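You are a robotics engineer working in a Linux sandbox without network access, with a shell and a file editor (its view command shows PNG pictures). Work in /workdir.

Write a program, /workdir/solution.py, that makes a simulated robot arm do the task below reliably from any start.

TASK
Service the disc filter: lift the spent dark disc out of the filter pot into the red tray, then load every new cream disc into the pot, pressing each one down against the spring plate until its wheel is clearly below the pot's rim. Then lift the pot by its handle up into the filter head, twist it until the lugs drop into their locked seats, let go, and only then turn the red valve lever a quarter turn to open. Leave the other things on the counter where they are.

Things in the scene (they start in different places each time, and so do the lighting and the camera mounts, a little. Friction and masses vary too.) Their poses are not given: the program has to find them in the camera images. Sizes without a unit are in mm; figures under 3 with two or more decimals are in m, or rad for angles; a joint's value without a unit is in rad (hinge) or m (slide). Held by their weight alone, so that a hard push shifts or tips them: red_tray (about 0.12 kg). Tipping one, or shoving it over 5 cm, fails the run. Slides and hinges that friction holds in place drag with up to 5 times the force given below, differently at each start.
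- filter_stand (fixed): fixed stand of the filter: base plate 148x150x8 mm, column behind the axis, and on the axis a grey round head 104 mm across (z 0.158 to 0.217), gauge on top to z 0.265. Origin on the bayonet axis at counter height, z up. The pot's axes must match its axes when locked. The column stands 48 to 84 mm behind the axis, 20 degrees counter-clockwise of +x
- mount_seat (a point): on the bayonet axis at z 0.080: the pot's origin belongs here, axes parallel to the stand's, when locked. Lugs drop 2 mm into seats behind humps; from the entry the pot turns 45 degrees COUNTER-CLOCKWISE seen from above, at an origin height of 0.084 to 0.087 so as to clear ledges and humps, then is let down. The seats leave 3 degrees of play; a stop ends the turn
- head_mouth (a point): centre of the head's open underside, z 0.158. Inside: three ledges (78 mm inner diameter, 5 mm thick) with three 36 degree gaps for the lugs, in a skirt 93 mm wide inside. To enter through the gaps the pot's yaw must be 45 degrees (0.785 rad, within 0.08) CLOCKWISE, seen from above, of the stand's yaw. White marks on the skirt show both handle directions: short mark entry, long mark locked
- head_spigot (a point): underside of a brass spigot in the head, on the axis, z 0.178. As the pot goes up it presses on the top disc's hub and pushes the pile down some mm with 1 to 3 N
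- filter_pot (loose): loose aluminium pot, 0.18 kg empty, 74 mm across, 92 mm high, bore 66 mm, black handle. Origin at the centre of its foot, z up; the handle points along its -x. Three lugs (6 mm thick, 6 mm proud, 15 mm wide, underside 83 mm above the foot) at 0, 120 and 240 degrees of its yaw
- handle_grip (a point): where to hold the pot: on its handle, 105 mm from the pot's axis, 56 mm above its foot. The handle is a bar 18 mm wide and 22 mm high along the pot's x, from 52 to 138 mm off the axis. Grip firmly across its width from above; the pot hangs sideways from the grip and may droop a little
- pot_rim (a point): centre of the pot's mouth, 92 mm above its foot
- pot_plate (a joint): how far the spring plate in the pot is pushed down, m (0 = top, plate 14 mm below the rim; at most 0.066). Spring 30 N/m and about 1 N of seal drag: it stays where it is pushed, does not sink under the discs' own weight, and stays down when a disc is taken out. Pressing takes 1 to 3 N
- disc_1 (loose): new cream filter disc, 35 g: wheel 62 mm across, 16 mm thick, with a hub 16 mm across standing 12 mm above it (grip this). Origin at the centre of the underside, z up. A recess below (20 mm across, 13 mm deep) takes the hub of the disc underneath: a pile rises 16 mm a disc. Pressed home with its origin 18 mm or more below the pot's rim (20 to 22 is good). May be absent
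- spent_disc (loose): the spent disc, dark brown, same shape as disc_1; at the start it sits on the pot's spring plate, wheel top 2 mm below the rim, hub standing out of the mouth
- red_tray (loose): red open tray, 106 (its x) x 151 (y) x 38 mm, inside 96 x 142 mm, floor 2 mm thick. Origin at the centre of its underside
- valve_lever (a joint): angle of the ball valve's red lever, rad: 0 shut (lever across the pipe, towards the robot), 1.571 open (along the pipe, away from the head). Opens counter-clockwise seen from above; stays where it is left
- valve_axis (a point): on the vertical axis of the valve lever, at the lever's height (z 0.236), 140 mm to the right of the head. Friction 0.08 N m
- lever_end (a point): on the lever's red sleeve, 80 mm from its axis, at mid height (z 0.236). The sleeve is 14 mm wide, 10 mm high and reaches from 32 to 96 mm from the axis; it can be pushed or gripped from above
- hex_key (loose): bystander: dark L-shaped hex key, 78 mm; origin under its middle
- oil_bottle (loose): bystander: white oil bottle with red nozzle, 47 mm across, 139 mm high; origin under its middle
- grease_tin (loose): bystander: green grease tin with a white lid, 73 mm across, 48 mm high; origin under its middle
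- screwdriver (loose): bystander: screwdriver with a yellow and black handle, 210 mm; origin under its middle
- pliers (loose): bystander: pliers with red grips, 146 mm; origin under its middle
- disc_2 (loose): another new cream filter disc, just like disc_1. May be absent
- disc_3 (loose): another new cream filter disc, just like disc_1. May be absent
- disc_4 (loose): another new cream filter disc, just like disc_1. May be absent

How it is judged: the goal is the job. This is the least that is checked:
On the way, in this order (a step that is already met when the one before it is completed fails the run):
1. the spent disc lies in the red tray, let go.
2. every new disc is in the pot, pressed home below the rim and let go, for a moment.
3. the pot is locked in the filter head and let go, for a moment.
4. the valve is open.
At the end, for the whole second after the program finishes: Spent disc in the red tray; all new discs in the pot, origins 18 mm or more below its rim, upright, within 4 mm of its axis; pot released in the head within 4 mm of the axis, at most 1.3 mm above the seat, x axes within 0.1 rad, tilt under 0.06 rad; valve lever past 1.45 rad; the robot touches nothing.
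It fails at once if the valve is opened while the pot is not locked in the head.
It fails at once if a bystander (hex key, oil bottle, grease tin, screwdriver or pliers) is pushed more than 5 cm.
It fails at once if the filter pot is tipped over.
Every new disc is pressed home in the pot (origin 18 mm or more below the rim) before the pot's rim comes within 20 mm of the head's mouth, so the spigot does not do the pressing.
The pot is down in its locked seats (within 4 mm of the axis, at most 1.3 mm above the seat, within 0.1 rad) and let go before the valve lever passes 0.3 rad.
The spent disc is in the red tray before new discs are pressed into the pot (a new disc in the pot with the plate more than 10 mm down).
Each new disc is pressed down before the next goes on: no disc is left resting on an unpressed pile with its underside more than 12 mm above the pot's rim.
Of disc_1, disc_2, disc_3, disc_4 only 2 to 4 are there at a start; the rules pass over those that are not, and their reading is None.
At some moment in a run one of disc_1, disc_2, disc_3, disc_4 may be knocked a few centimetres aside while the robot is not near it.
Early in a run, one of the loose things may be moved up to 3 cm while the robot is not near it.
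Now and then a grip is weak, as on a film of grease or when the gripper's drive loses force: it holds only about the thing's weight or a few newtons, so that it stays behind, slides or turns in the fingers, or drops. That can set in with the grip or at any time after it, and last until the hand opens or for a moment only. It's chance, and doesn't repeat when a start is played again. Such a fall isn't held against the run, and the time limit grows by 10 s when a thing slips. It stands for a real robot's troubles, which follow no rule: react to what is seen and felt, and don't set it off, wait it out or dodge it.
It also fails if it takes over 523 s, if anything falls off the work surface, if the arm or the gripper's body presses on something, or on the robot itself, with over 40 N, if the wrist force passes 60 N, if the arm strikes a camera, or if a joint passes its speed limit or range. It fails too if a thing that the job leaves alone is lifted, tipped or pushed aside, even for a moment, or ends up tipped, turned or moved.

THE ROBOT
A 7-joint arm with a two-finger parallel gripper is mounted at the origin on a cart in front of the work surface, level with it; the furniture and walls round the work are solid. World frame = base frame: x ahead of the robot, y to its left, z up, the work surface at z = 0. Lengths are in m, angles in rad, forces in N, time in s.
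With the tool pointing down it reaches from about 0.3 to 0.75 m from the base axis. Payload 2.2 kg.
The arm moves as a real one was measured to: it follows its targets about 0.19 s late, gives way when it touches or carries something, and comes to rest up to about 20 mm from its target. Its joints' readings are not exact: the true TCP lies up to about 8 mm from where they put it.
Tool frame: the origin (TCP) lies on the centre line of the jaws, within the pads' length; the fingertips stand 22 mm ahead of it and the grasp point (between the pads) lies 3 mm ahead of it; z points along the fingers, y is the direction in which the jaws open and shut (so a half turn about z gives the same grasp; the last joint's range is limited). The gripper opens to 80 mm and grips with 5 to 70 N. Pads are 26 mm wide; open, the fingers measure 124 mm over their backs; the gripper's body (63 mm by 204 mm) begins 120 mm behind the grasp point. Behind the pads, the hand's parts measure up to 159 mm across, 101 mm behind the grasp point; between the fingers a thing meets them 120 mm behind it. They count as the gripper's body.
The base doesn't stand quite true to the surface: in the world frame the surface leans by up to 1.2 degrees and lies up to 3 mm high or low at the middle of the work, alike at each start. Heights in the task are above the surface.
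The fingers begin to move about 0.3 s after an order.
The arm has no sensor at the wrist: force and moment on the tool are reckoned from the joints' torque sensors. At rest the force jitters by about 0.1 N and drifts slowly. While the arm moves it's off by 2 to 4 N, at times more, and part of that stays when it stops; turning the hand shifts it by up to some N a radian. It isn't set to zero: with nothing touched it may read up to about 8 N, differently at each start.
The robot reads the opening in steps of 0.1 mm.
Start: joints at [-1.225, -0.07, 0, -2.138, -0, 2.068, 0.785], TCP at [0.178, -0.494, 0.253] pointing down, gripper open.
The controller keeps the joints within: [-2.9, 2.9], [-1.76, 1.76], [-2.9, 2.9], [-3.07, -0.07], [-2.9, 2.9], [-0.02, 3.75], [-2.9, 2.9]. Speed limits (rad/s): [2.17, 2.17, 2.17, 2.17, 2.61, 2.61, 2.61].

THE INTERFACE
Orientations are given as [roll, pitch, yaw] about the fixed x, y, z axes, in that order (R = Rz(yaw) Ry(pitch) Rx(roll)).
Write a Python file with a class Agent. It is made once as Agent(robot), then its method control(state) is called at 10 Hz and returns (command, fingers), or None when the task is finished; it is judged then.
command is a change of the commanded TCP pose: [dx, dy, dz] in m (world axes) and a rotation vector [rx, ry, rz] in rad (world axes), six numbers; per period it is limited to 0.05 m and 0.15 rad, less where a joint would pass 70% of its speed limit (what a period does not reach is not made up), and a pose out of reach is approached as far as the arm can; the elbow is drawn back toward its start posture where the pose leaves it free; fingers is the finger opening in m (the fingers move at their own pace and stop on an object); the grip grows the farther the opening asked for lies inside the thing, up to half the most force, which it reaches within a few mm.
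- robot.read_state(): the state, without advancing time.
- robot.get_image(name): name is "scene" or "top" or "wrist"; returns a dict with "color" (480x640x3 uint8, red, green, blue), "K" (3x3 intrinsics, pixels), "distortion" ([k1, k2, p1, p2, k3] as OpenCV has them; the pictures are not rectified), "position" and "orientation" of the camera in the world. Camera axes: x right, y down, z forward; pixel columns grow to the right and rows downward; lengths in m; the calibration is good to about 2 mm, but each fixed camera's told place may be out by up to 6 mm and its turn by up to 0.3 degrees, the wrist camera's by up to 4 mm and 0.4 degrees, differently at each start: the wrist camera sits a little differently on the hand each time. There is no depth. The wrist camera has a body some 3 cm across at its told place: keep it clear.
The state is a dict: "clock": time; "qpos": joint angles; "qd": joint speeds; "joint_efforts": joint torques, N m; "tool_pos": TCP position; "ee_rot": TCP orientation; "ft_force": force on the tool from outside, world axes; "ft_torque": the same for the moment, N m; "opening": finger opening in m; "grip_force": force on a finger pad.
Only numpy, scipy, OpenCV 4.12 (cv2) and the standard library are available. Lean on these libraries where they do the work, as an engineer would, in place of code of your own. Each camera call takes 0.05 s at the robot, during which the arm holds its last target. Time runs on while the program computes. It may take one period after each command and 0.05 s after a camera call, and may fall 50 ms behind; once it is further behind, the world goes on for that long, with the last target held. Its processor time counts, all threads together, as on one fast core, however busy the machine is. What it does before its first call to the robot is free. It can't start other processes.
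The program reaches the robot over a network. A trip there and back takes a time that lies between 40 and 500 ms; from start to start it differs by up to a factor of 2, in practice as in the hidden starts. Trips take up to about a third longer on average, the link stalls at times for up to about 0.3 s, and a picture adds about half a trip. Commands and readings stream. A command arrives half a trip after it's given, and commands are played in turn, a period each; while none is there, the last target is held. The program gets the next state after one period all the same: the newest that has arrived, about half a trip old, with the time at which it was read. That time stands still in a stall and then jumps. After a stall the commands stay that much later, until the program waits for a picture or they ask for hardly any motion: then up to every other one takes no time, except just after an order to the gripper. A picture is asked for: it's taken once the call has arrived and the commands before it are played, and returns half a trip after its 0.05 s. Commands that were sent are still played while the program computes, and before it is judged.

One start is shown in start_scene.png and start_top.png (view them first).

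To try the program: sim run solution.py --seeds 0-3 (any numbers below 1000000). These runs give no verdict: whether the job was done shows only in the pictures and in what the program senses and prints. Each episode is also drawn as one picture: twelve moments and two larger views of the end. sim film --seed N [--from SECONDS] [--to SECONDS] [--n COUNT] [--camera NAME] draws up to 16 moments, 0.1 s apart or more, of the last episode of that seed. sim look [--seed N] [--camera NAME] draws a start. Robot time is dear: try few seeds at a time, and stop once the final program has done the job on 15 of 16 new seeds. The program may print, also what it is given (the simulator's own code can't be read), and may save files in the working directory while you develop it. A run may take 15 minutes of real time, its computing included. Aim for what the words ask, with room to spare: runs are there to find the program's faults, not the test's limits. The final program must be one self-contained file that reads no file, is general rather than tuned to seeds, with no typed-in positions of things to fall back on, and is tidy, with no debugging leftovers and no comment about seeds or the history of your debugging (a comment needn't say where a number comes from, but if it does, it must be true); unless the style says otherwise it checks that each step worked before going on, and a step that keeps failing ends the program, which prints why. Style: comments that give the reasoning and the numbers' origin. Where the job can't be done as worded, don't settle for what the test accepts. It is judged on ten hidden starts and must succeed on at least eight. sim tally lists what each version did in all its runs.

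View /workdir/start_scene.png

View /workdir/start_top.png

```bash
cd /workdir; ls -la; sim --help; nproc; python3 -c "import numpy, scipy, cv2; print(numpy.__version__, scipy.__version__, cv2.__version__)"; pip list 2>/dev/null
```

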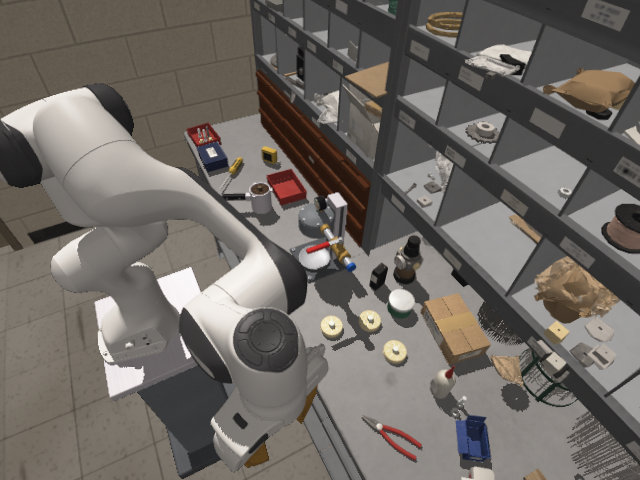

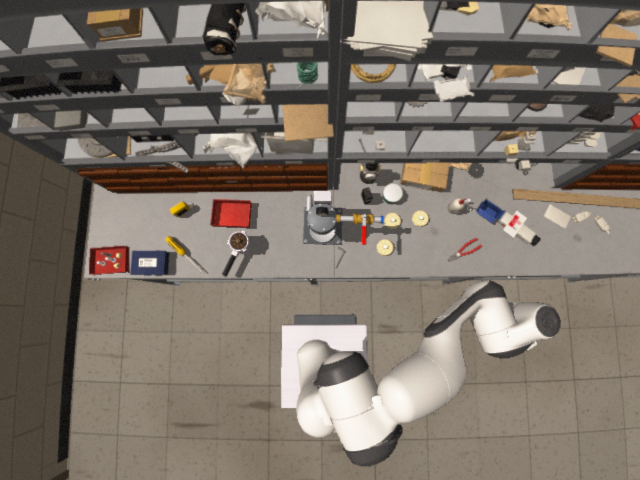

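```text
total 904
drwxr-xr-x  3 agent agent   4096 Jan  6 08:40 .
drwxr-xr-x 23 root  root    4096 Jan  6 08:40 ..
drwxr-xr-x  2 agent agent   4096 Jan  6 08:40 pics
-rw-r--r--  1 agent agent 426007 Jan  1  1970 start_scene.png
-rw-r--r--  1 agent agent 482915 Jan  1  1970 start_top.png
usage: sim [-h] {run,look,film,tally} ...

positional arguments:
  {run,look,film,tally}

options:
  -h, --help            show this help message and exit
4
2.3.5 1.16.1 4.12.0
```

```bash
cd /workdir; for c in run look film tally; do sim $c --help; done; ls pics; sim look --seed 1 --camera top; sim look --seed 1 --camera wrist; sim look --seed 2
```

```text
usage: sim run [-h] [--seeds SEEDS] [--film] program

positional arguments:
  program

options:
  -h, --help     show this help message and exit
  --seeds SEEDS
  --film
usage: sim look [-h] [--seed SEED] [--camera CAMERA]

options:
  -h, --help       show this help message and exit
  --seed SEED
  --camera CAMERA
usage: sim film [-h] [--seed SEED] [--from START] [--to STOP] [--n N]
                [--camera CAMERA]

options:
  -h, --help       show this help message and exit
  --seed SEED
  --from START
  --to STOP
  --n N
  --camera CAMERA
usage: sim tally [-h] [program]

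positional arguments:
  program

options:
  -h, --help  show this help message and exit
picture: /workdir/pics/look_1.png
picture: /workdir/pics/look_2.png
picture: /workdir/pics/look_3.png
```

View /workdir/pics/look_1.png

View /workdir/pics/look_2.png

View /workdir/pics/look_3.png

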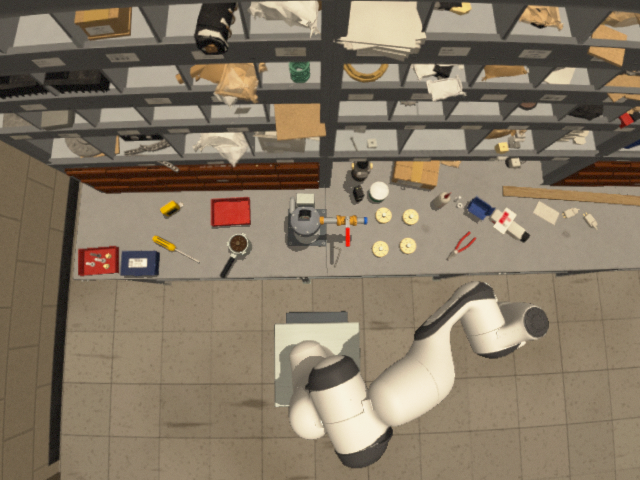

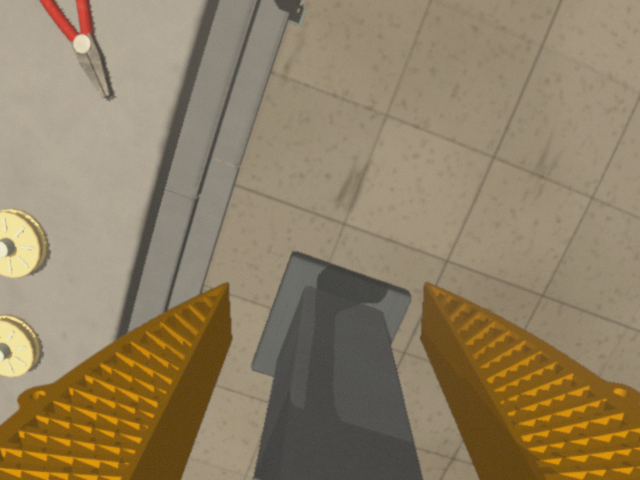

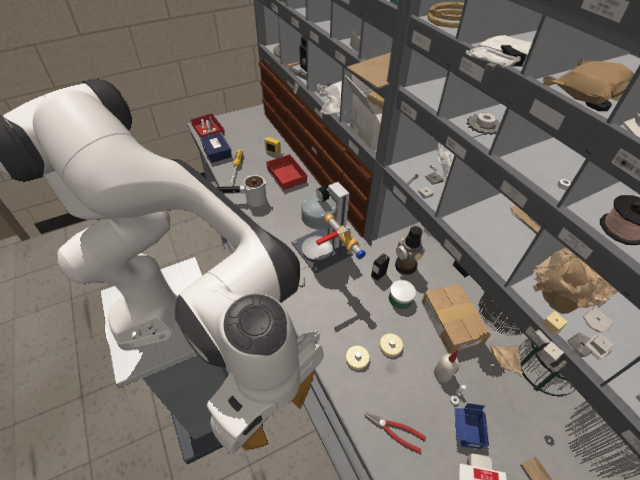

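```bash
cd /workdir; mkdir -p dev data; cat > dev/p0.py <<'E'
import numpy as np, pickle, os
class Agent:
    def __init__(s, robot):
        s.r=robot; s.n=0
    def control(s, st):
        np.set_printoptions(precision=4, suppress=True)
        print(st, os.getcwd())
        d={}
        for n in ('scene','top','wrist'):
            im=s.r.get_image(n); d[n]=im
            print(n,{k:v for k,v in im.items() if k!='color'}, s.r.read_state()['clock'])
        pickle.dump((st,d),open('/workdir/data/p0.pkl','wb'))
        return None
E
time sim run dev/p0.py --seeds 0; ls data pics
```

```text
seed 0: ran (3.28 s)
  peaks (forces smoothed over 0.04 s; joint_speed as a share of its limit): {'wrist_N': 0.05, 'joint_speed': 0.0}
  printed:
    {'clock': 0.0, 'qpos': array([-1.225 , -0.063 ,  0.    , -2.1422, -0.    ,  2.0675,  0.785 ]), 'qd': array([-0.0013, -0.0012, -0.0012, -0.0001,  0.0008,  0.0019, -0.0001]), 'joint_efforts': array([ -1.5663, -32.0993,  -1.5423,  26.8922,   0.1632,   3.7506,
             0.1789]), 'tool_pos': array([ 0.1772, -0.4917,  0.2474]), 'ee_rot': array([ 3.1416,  0.0117, -1.225 ]), 'ft_force': array([ 2.4351,  2.8511, -4.6589]), 'ft_torque': array([ 0.4498, -0.1913,  0.1155]), 'grip_force': 0.0, 'opening': 0.080478} /workdir
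    scene {'K': array([[387.582 ,   0.    , 312.6928],
           [  0.    , 387.582 , 228.1816],
           [  0.    ,   0.    ,   1.    ]]), 'distortion': array([-0.053,  0.   ,  0.   ,  0.   ,  0.   ]), 'position': array([ 0.1461, -0.7101,  0.9747]), 'orientation': array([-2.3912,  0.035 , -0.4819])} 0.4583
    top {'K': array([[373.5233,   0.    , 319.3345],
           [  0.    , 373.5233, 231.4782],
           [  0.    ,   0.    ,   1.    ]]), 'distortion': array([-0.071,  0.   ,  0.   ,  0.   ,  0.   ]), 'position': array([0.2502, 0.0086, 1.4464]), 'orientation': array([-2.9486,  0.0002, -1.5753])} 1.1
    wrist {'K': array([[479.6205,   0.    , 320.4414],
           [  0.    , 479.6205, 240.8223],
           [  0.    ,   0.    ,   1.    ]]), 'distortion': array([-0.1062,  0.    ,  0.    ,  0.    ,  0.    ]), 'position': array([ 0.2093, -0.5684,  0.4107]), 'orientation': array([ 2.8556, -0.0013, -2.7962])} 1.7583
1 run
data:
p0.pkl

pics:
look_1.png
look_2.png
look_3.png

real	0m7.174s
user	0m0.025s
sys	0m0.008s
```

```bash
cd /workdir; cat > dev/lib.py <<'E'
import numpy as np, cv2, pickle
from scipy.spatial.transform import Rotation as Rot
np.set_printoptions(precision=4, suppress=True, linewidth=160)
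def RM(e): return Rot.from_euler('xyz',e).as_matrix()
def ray(im,uv):
    p=cv2.undistortPointsIter(np.array(uv,float).reshape(-1,1,2),im['K'],im['distortion'],None,None,(3,30,1e-9)).reshape(-1,2)
    return np.c_[p,np.ones(len(p))]@RM(im['orientation']).T
def onz(im,uv,z):
    d=ray(im,uv); o=im['position']; return o+d*((z-o[2])/d[:,2])[:,None]
def proj(im,P):
    c=(np.array(P,float).reshape(-1,3)-im['position'])@RM(im['orientation'])
    return cv2.projectPoints(c,np.zeros(3),np.zeros(3),im['K'],im['distortion'])[0].reshape(-1,2)
def tri(pairs):
    A=np.zeros((3,3));b=np.zeros(3)
    for im,uv in pairs:
        d=ray(im,uv)[0];d/=np.linalg.norm(d);M=np.eye(3)-np.outer(d,d);A+=M;b+=M@im['position']
    return np.linalg.solve(A,b)
def save(p,c): cv2.imwrite(p,c[...,::-1])
def crop(c,x0,y0,x1,y1,s): return cv2.resize(c[y0:y1,x0:x1],None,fx=s,fy=s,interpolation=cv2.INTER_CUBIC)
E
cat > /tmp/a.py <<'E'
import sys; sys.path.insert(0,'dev')
from lib import *
st,d=pickle.load(open('data/p0.pkl','rb'))
R=RM(st['ee_rot']); w=d['wrist']
print(R.T@(w['position']-st['tool_pos'])); print(R.T@RM(w['orientation']))
t,s=d['top'],d['scene']
for n,uv,z in [('pot',(238,241),.092),('tray',(231,213),.038),('head',(321,220),.217),('d',(385,247),.016),('d',(420,218),.016),('edge',(300,277),0),('back',(300,193),0),('back',(400,190),0),('tin',(393,193),.048),('oil',(458,205),.07)]:
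    print(n,onz(t,uv,z))
print('board',tri([(t,(285,139)),(s,(345,76))]),tri([(t,(332,138)),(s,(380,99))]))
save('/tmp/a.png',np.vstack([crop(t['color'],160,150,480,290,4),crop(s['color'],160,150,480,390,4)]))
E
python3 /tmp/a.py
```

View /tmp/a.png

```text
[ 0.0811 -0.0043 -0.1643]
[[-0.0004 -0.9626 -0.2709]
 [ 1.     -0.0007  0.0011]
 [-0.0012 -0.2709  0.9626]]
pot [[0.4804 0.3078 0.092 ]]
tray [[0.6003 0.3514 0.038 ]]
head [[0.5299 0.0019 0.217 ]]
d [[ 0.4672 -0.2469  0.016 ]]
d [[ 0.5822 -0.3903  0.016 ]]
edge [[0.3542 0.083  0.    ]]
back [[0.6912 0.0848 0.    ]]
back [[ 0.7025 -0.3199  0.    ]]
tin [[ 0.6753 -0.2809  0.048 ]]
oil [[ 0.6205 -0.5263  0.07  ]]
board [0.6643 0.103  0.5231] [ 0.6793 -0.0235  0.5105]
```

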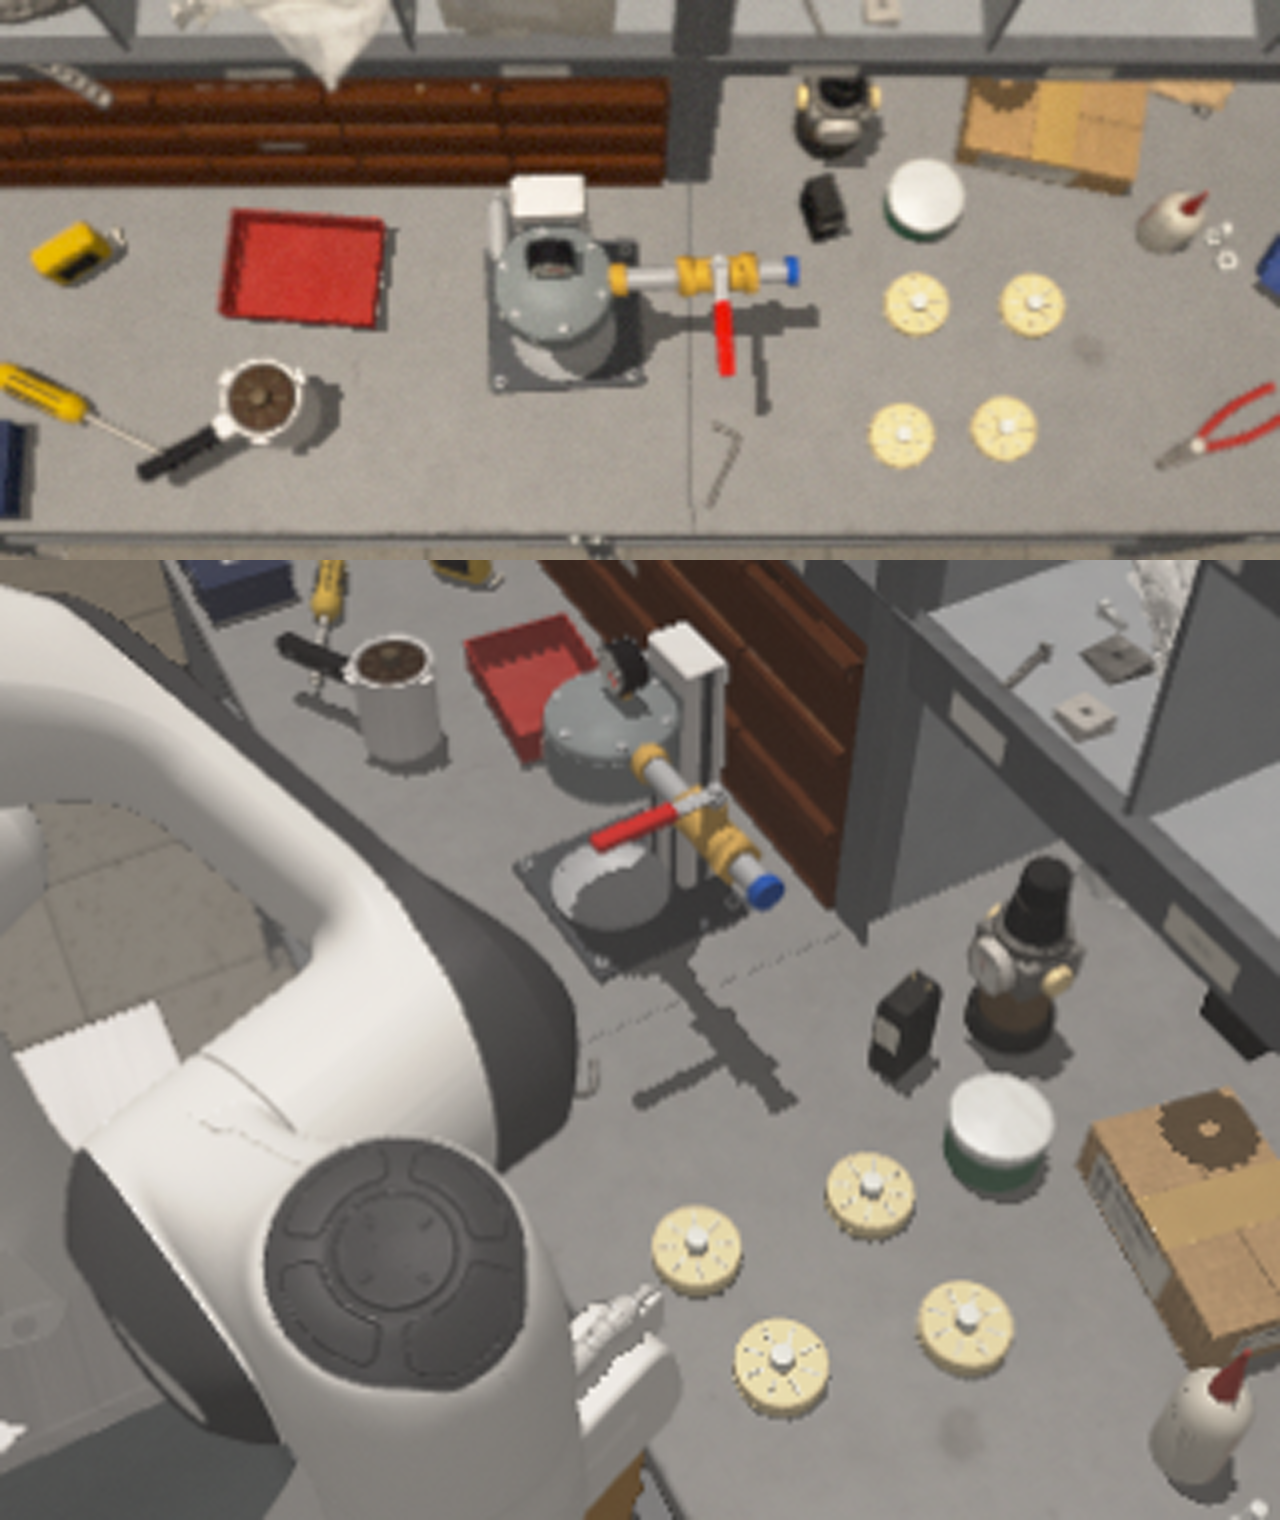

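```bash
cd /workdir; cat > dev/p0.py <<'E'
import numpy as np, pickle, os
class Agent:
    def __init__(s, robot):
        s.r=robot; s.n=0
    def control(s, st):
        d={}
        for n in ('scene','top','wrist'):
            d[n]=s.r.get_image(n)
        k=len([f for f in os.listdir('/workdir/data') if f.startswith('s_')])
        nm='s_%d.pkl'%int(abs(d['top']['position'][0])*1e6)
        print(nm,s.r.read_state()['clock'], d['wrist']['K'][0], d['wrist']['distortion'][0])
        pickle.dump((st,d),open('/workdir/data/'+nm,'wb'))
        return None
E
time sim run dev/p0.py --seeds 0-15 | grep -v peaks|grep -v printed
cat > /tmp/a.py <<'E'
import sys,glob; sys.path.insert(0,'dev')
from lib import *
T=[]
for f in sorted(glob.glob('data/s_*.pkl')):
    st,d=pickle.load(open(f,'rb'))
    xs=np.arange(.78,.30,-.002); ys=np.arange(.55,-.6,-.002)
    X,Y=np.meshgrid(xs,ys,indexing='ij')
    uv=proj(d['top'],np.c_[X.ravel(),Y.ravel(),0*X.ravel()]).reshape(*X.shape,2).astype('f4')
    T.append(cv2.remap(d['top']['color'],uv[...,0],uv[...,1],cv2.INTER_CUBIC))
    R=RM(st['ee_rot']); w=d['wrist']
    print(f,R.T@(w['position']-st['tool_pos']),Rot.from_matrix(R.T@RM(w['orientation'])).as_euler('xyz'))
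T+= [T[0]*0]*2
save('/tmp/a.png',np.vstack([np.hstack(T[i:i+3]) for i in range(0,18,3)]))
E
python3 /tmp/a.py
```

View /tmp/a.png

```text
seed 0: ran (3.28 s)
    s_250173.pkl 1.7583 [479.62048139   0.         320.44139521] -0.10619359887530677
seed 1: ran (3.44 s)
    s_249893.pkl 1.925 [479.62048139   0.         320.44139521] -0.10619359887530677
seed 2: ran (3.22 s)
    s_236525.pkl 1.725 [479.62048139   0.         320.44139521] -0.10619359887530677
seed 3: ran (3.59 s)
    s_251711.pkl 2.0583 [479.62048139   0.         320.44139521] -0.10619359887530677
seed 4: ran (3.78 s)
    s_252041.pkl 2.225 [479.62048139   0.         320.44139521] -0.10619359887530677
seed 5: ran (3.22 s)
    s_226835.pkl 1.675 [479.62048139   0.         320.44139521] -0.10619359887530677
seed 6: ran (3.77 s)
    s_234626.pkl 2.2167 [479.62048139   0.         320.44139521] -0.10619359887530677
seed 7: ran (3.48 s)
    s_251173.pkl 1.925 [479.62048139   0.         320.44139521] -0.10619359887530677
seed 8: ran (3.06 s)
    s_225606.pkl 1.5833 [479.62048139   0.         320.44139521] -0.10619359887530677
seed 9: ran (3.18 s)
    s_224403.pkl 1.6917 [479.62048139   0.         320.44139521] -0.10619359887530677
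seed 10: ran (3.63 s)
    s_239493.pkl 2.0917 [479.62048139   0.         320.44139521] -0.10619359887530677
seed 11: ran (2.83 s)
    s_227397.pkl 1.3417 [479.62048139   0.         320.44139521] -0.10619359887530677
seed 12: ran (2.84 s)
    s_231461.pkl 1.3917 [479.62048139   0.         320.44139521] -0.10619359887530677
seed 13: ran (3.24 s)
    s_250343.pkl 1.75 [479.62048139   0.         320.44139521] -0.10619359887530677
seed 14: ran (2.96 s)
    s_226225.pkl 1.5 [479.62048139   0.         320.44139521] -0.10619359887530677
seed 15: ran (2.93 s)
    s_229978.pkl 1.4417 [479.62048139   0.         320.44139521] -0.10619359887530677
16 run
data/s_224403.pkl [ 0.0811 -0.0042 -0.1642] [-0.2745  0.0012  1.5714]
data/s_225606.pkl [ 0.0811 -0.0043 -0.1643] [-0.2744  0.0013  1.5712]
data/s_226225.pkl [ 0.0811 -0.0043 -0.1643] [-0.2743  0.0013  1.5711]
data/s_226835.pkl [ 0.0812 -0.0042 -0.1643] [-0.2743  0.0013  1.5713]
data/s_227397.pkl [ 0.0812 -0.0043 -0.1643] [-0.2743  0.0013  1.5712]
data/s_229978.pkl [ 0.0811 -0.0043 -0.1643] [-0.2744  0.0013  1.5712]
data/s_231461.pkl [ 0.0811 -0.0043 -0.1643] [-0.2743  0.0013  1.5712]
data/s_234626.pkl [ 0.0811 -0.0043 -0.1643] [-0.2744  0.0012  1.5712]
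data/s_236525.pkl [ 0.0811 -0.0042 -0.1643] [-0.2744  0.0012  1.5713]
data/s_239493.pkl [ 0.0811 -0.0043 -0.1643] [-0.2743  0.0013  1.5713]
data/s_249893.pkl [ 0.0811 -0.0043 -0.1643] [-0.2743  0.0013  1.5713]
data/s_250173.pkl [ 0.0811 -0.0043 -0.1643] [-0.2743  0.0012  1.5712]
data/s_250343.pkl [ 0.0811 -0.0042 -0.1643] [-0.2744  0.0013  1.5713]
data/s_251173.pkl [ 0.0812 -0.0043 -0.1643] [-0.2743  0.0013  1.5712]
data/s_251711.pkl [ 0.0811 -0.0043 -0.1643] [-0.2743  0.0013  1.5712]
data/s_252041.pkl [ 0.0811 -0.0042 -0.1643] [-0.2744  0.0013  1.5713]

real	0m36.908s
user	0m0.034s
sys	0m0.006s
```

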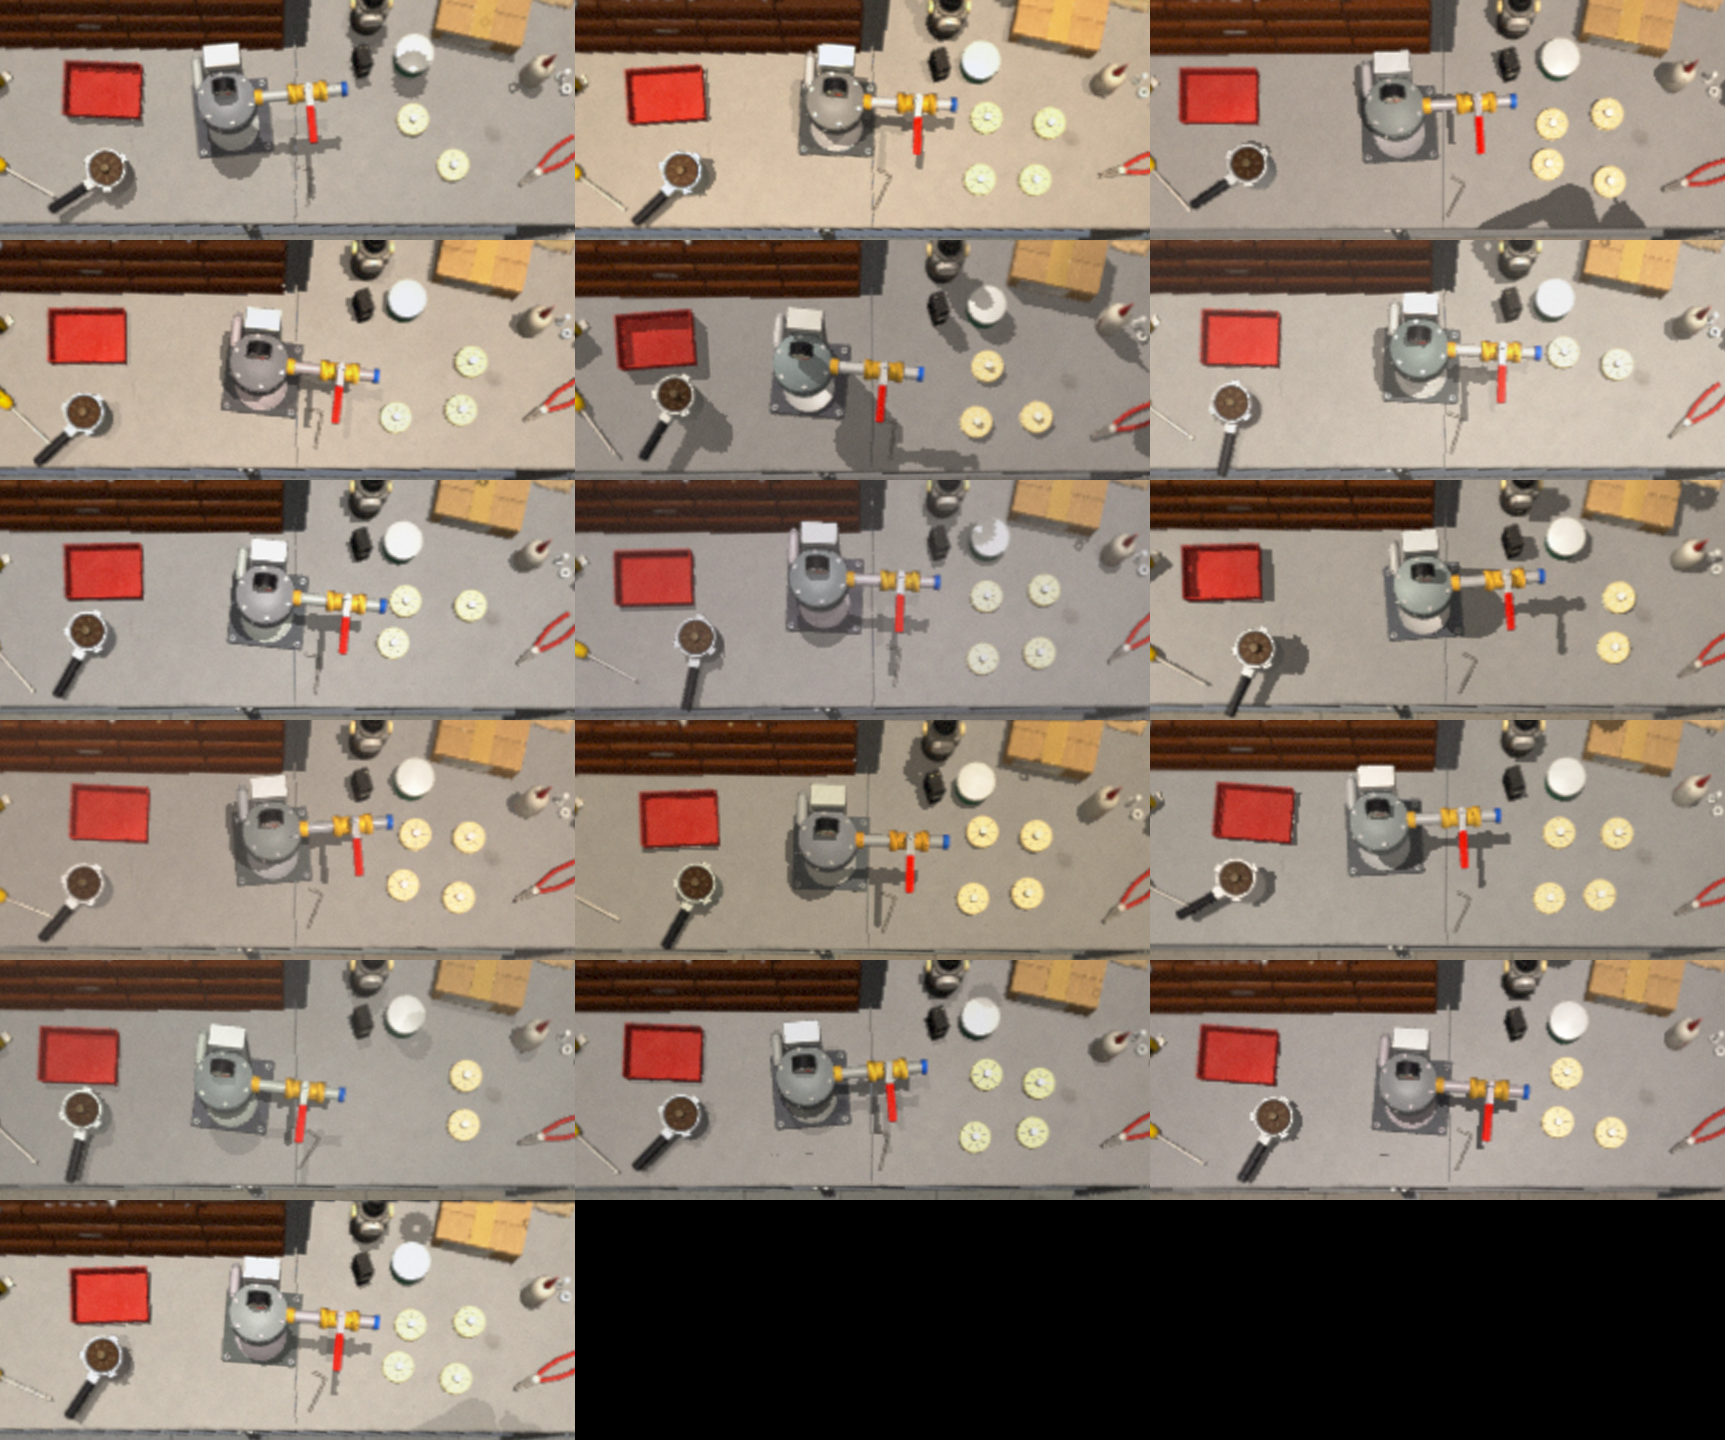

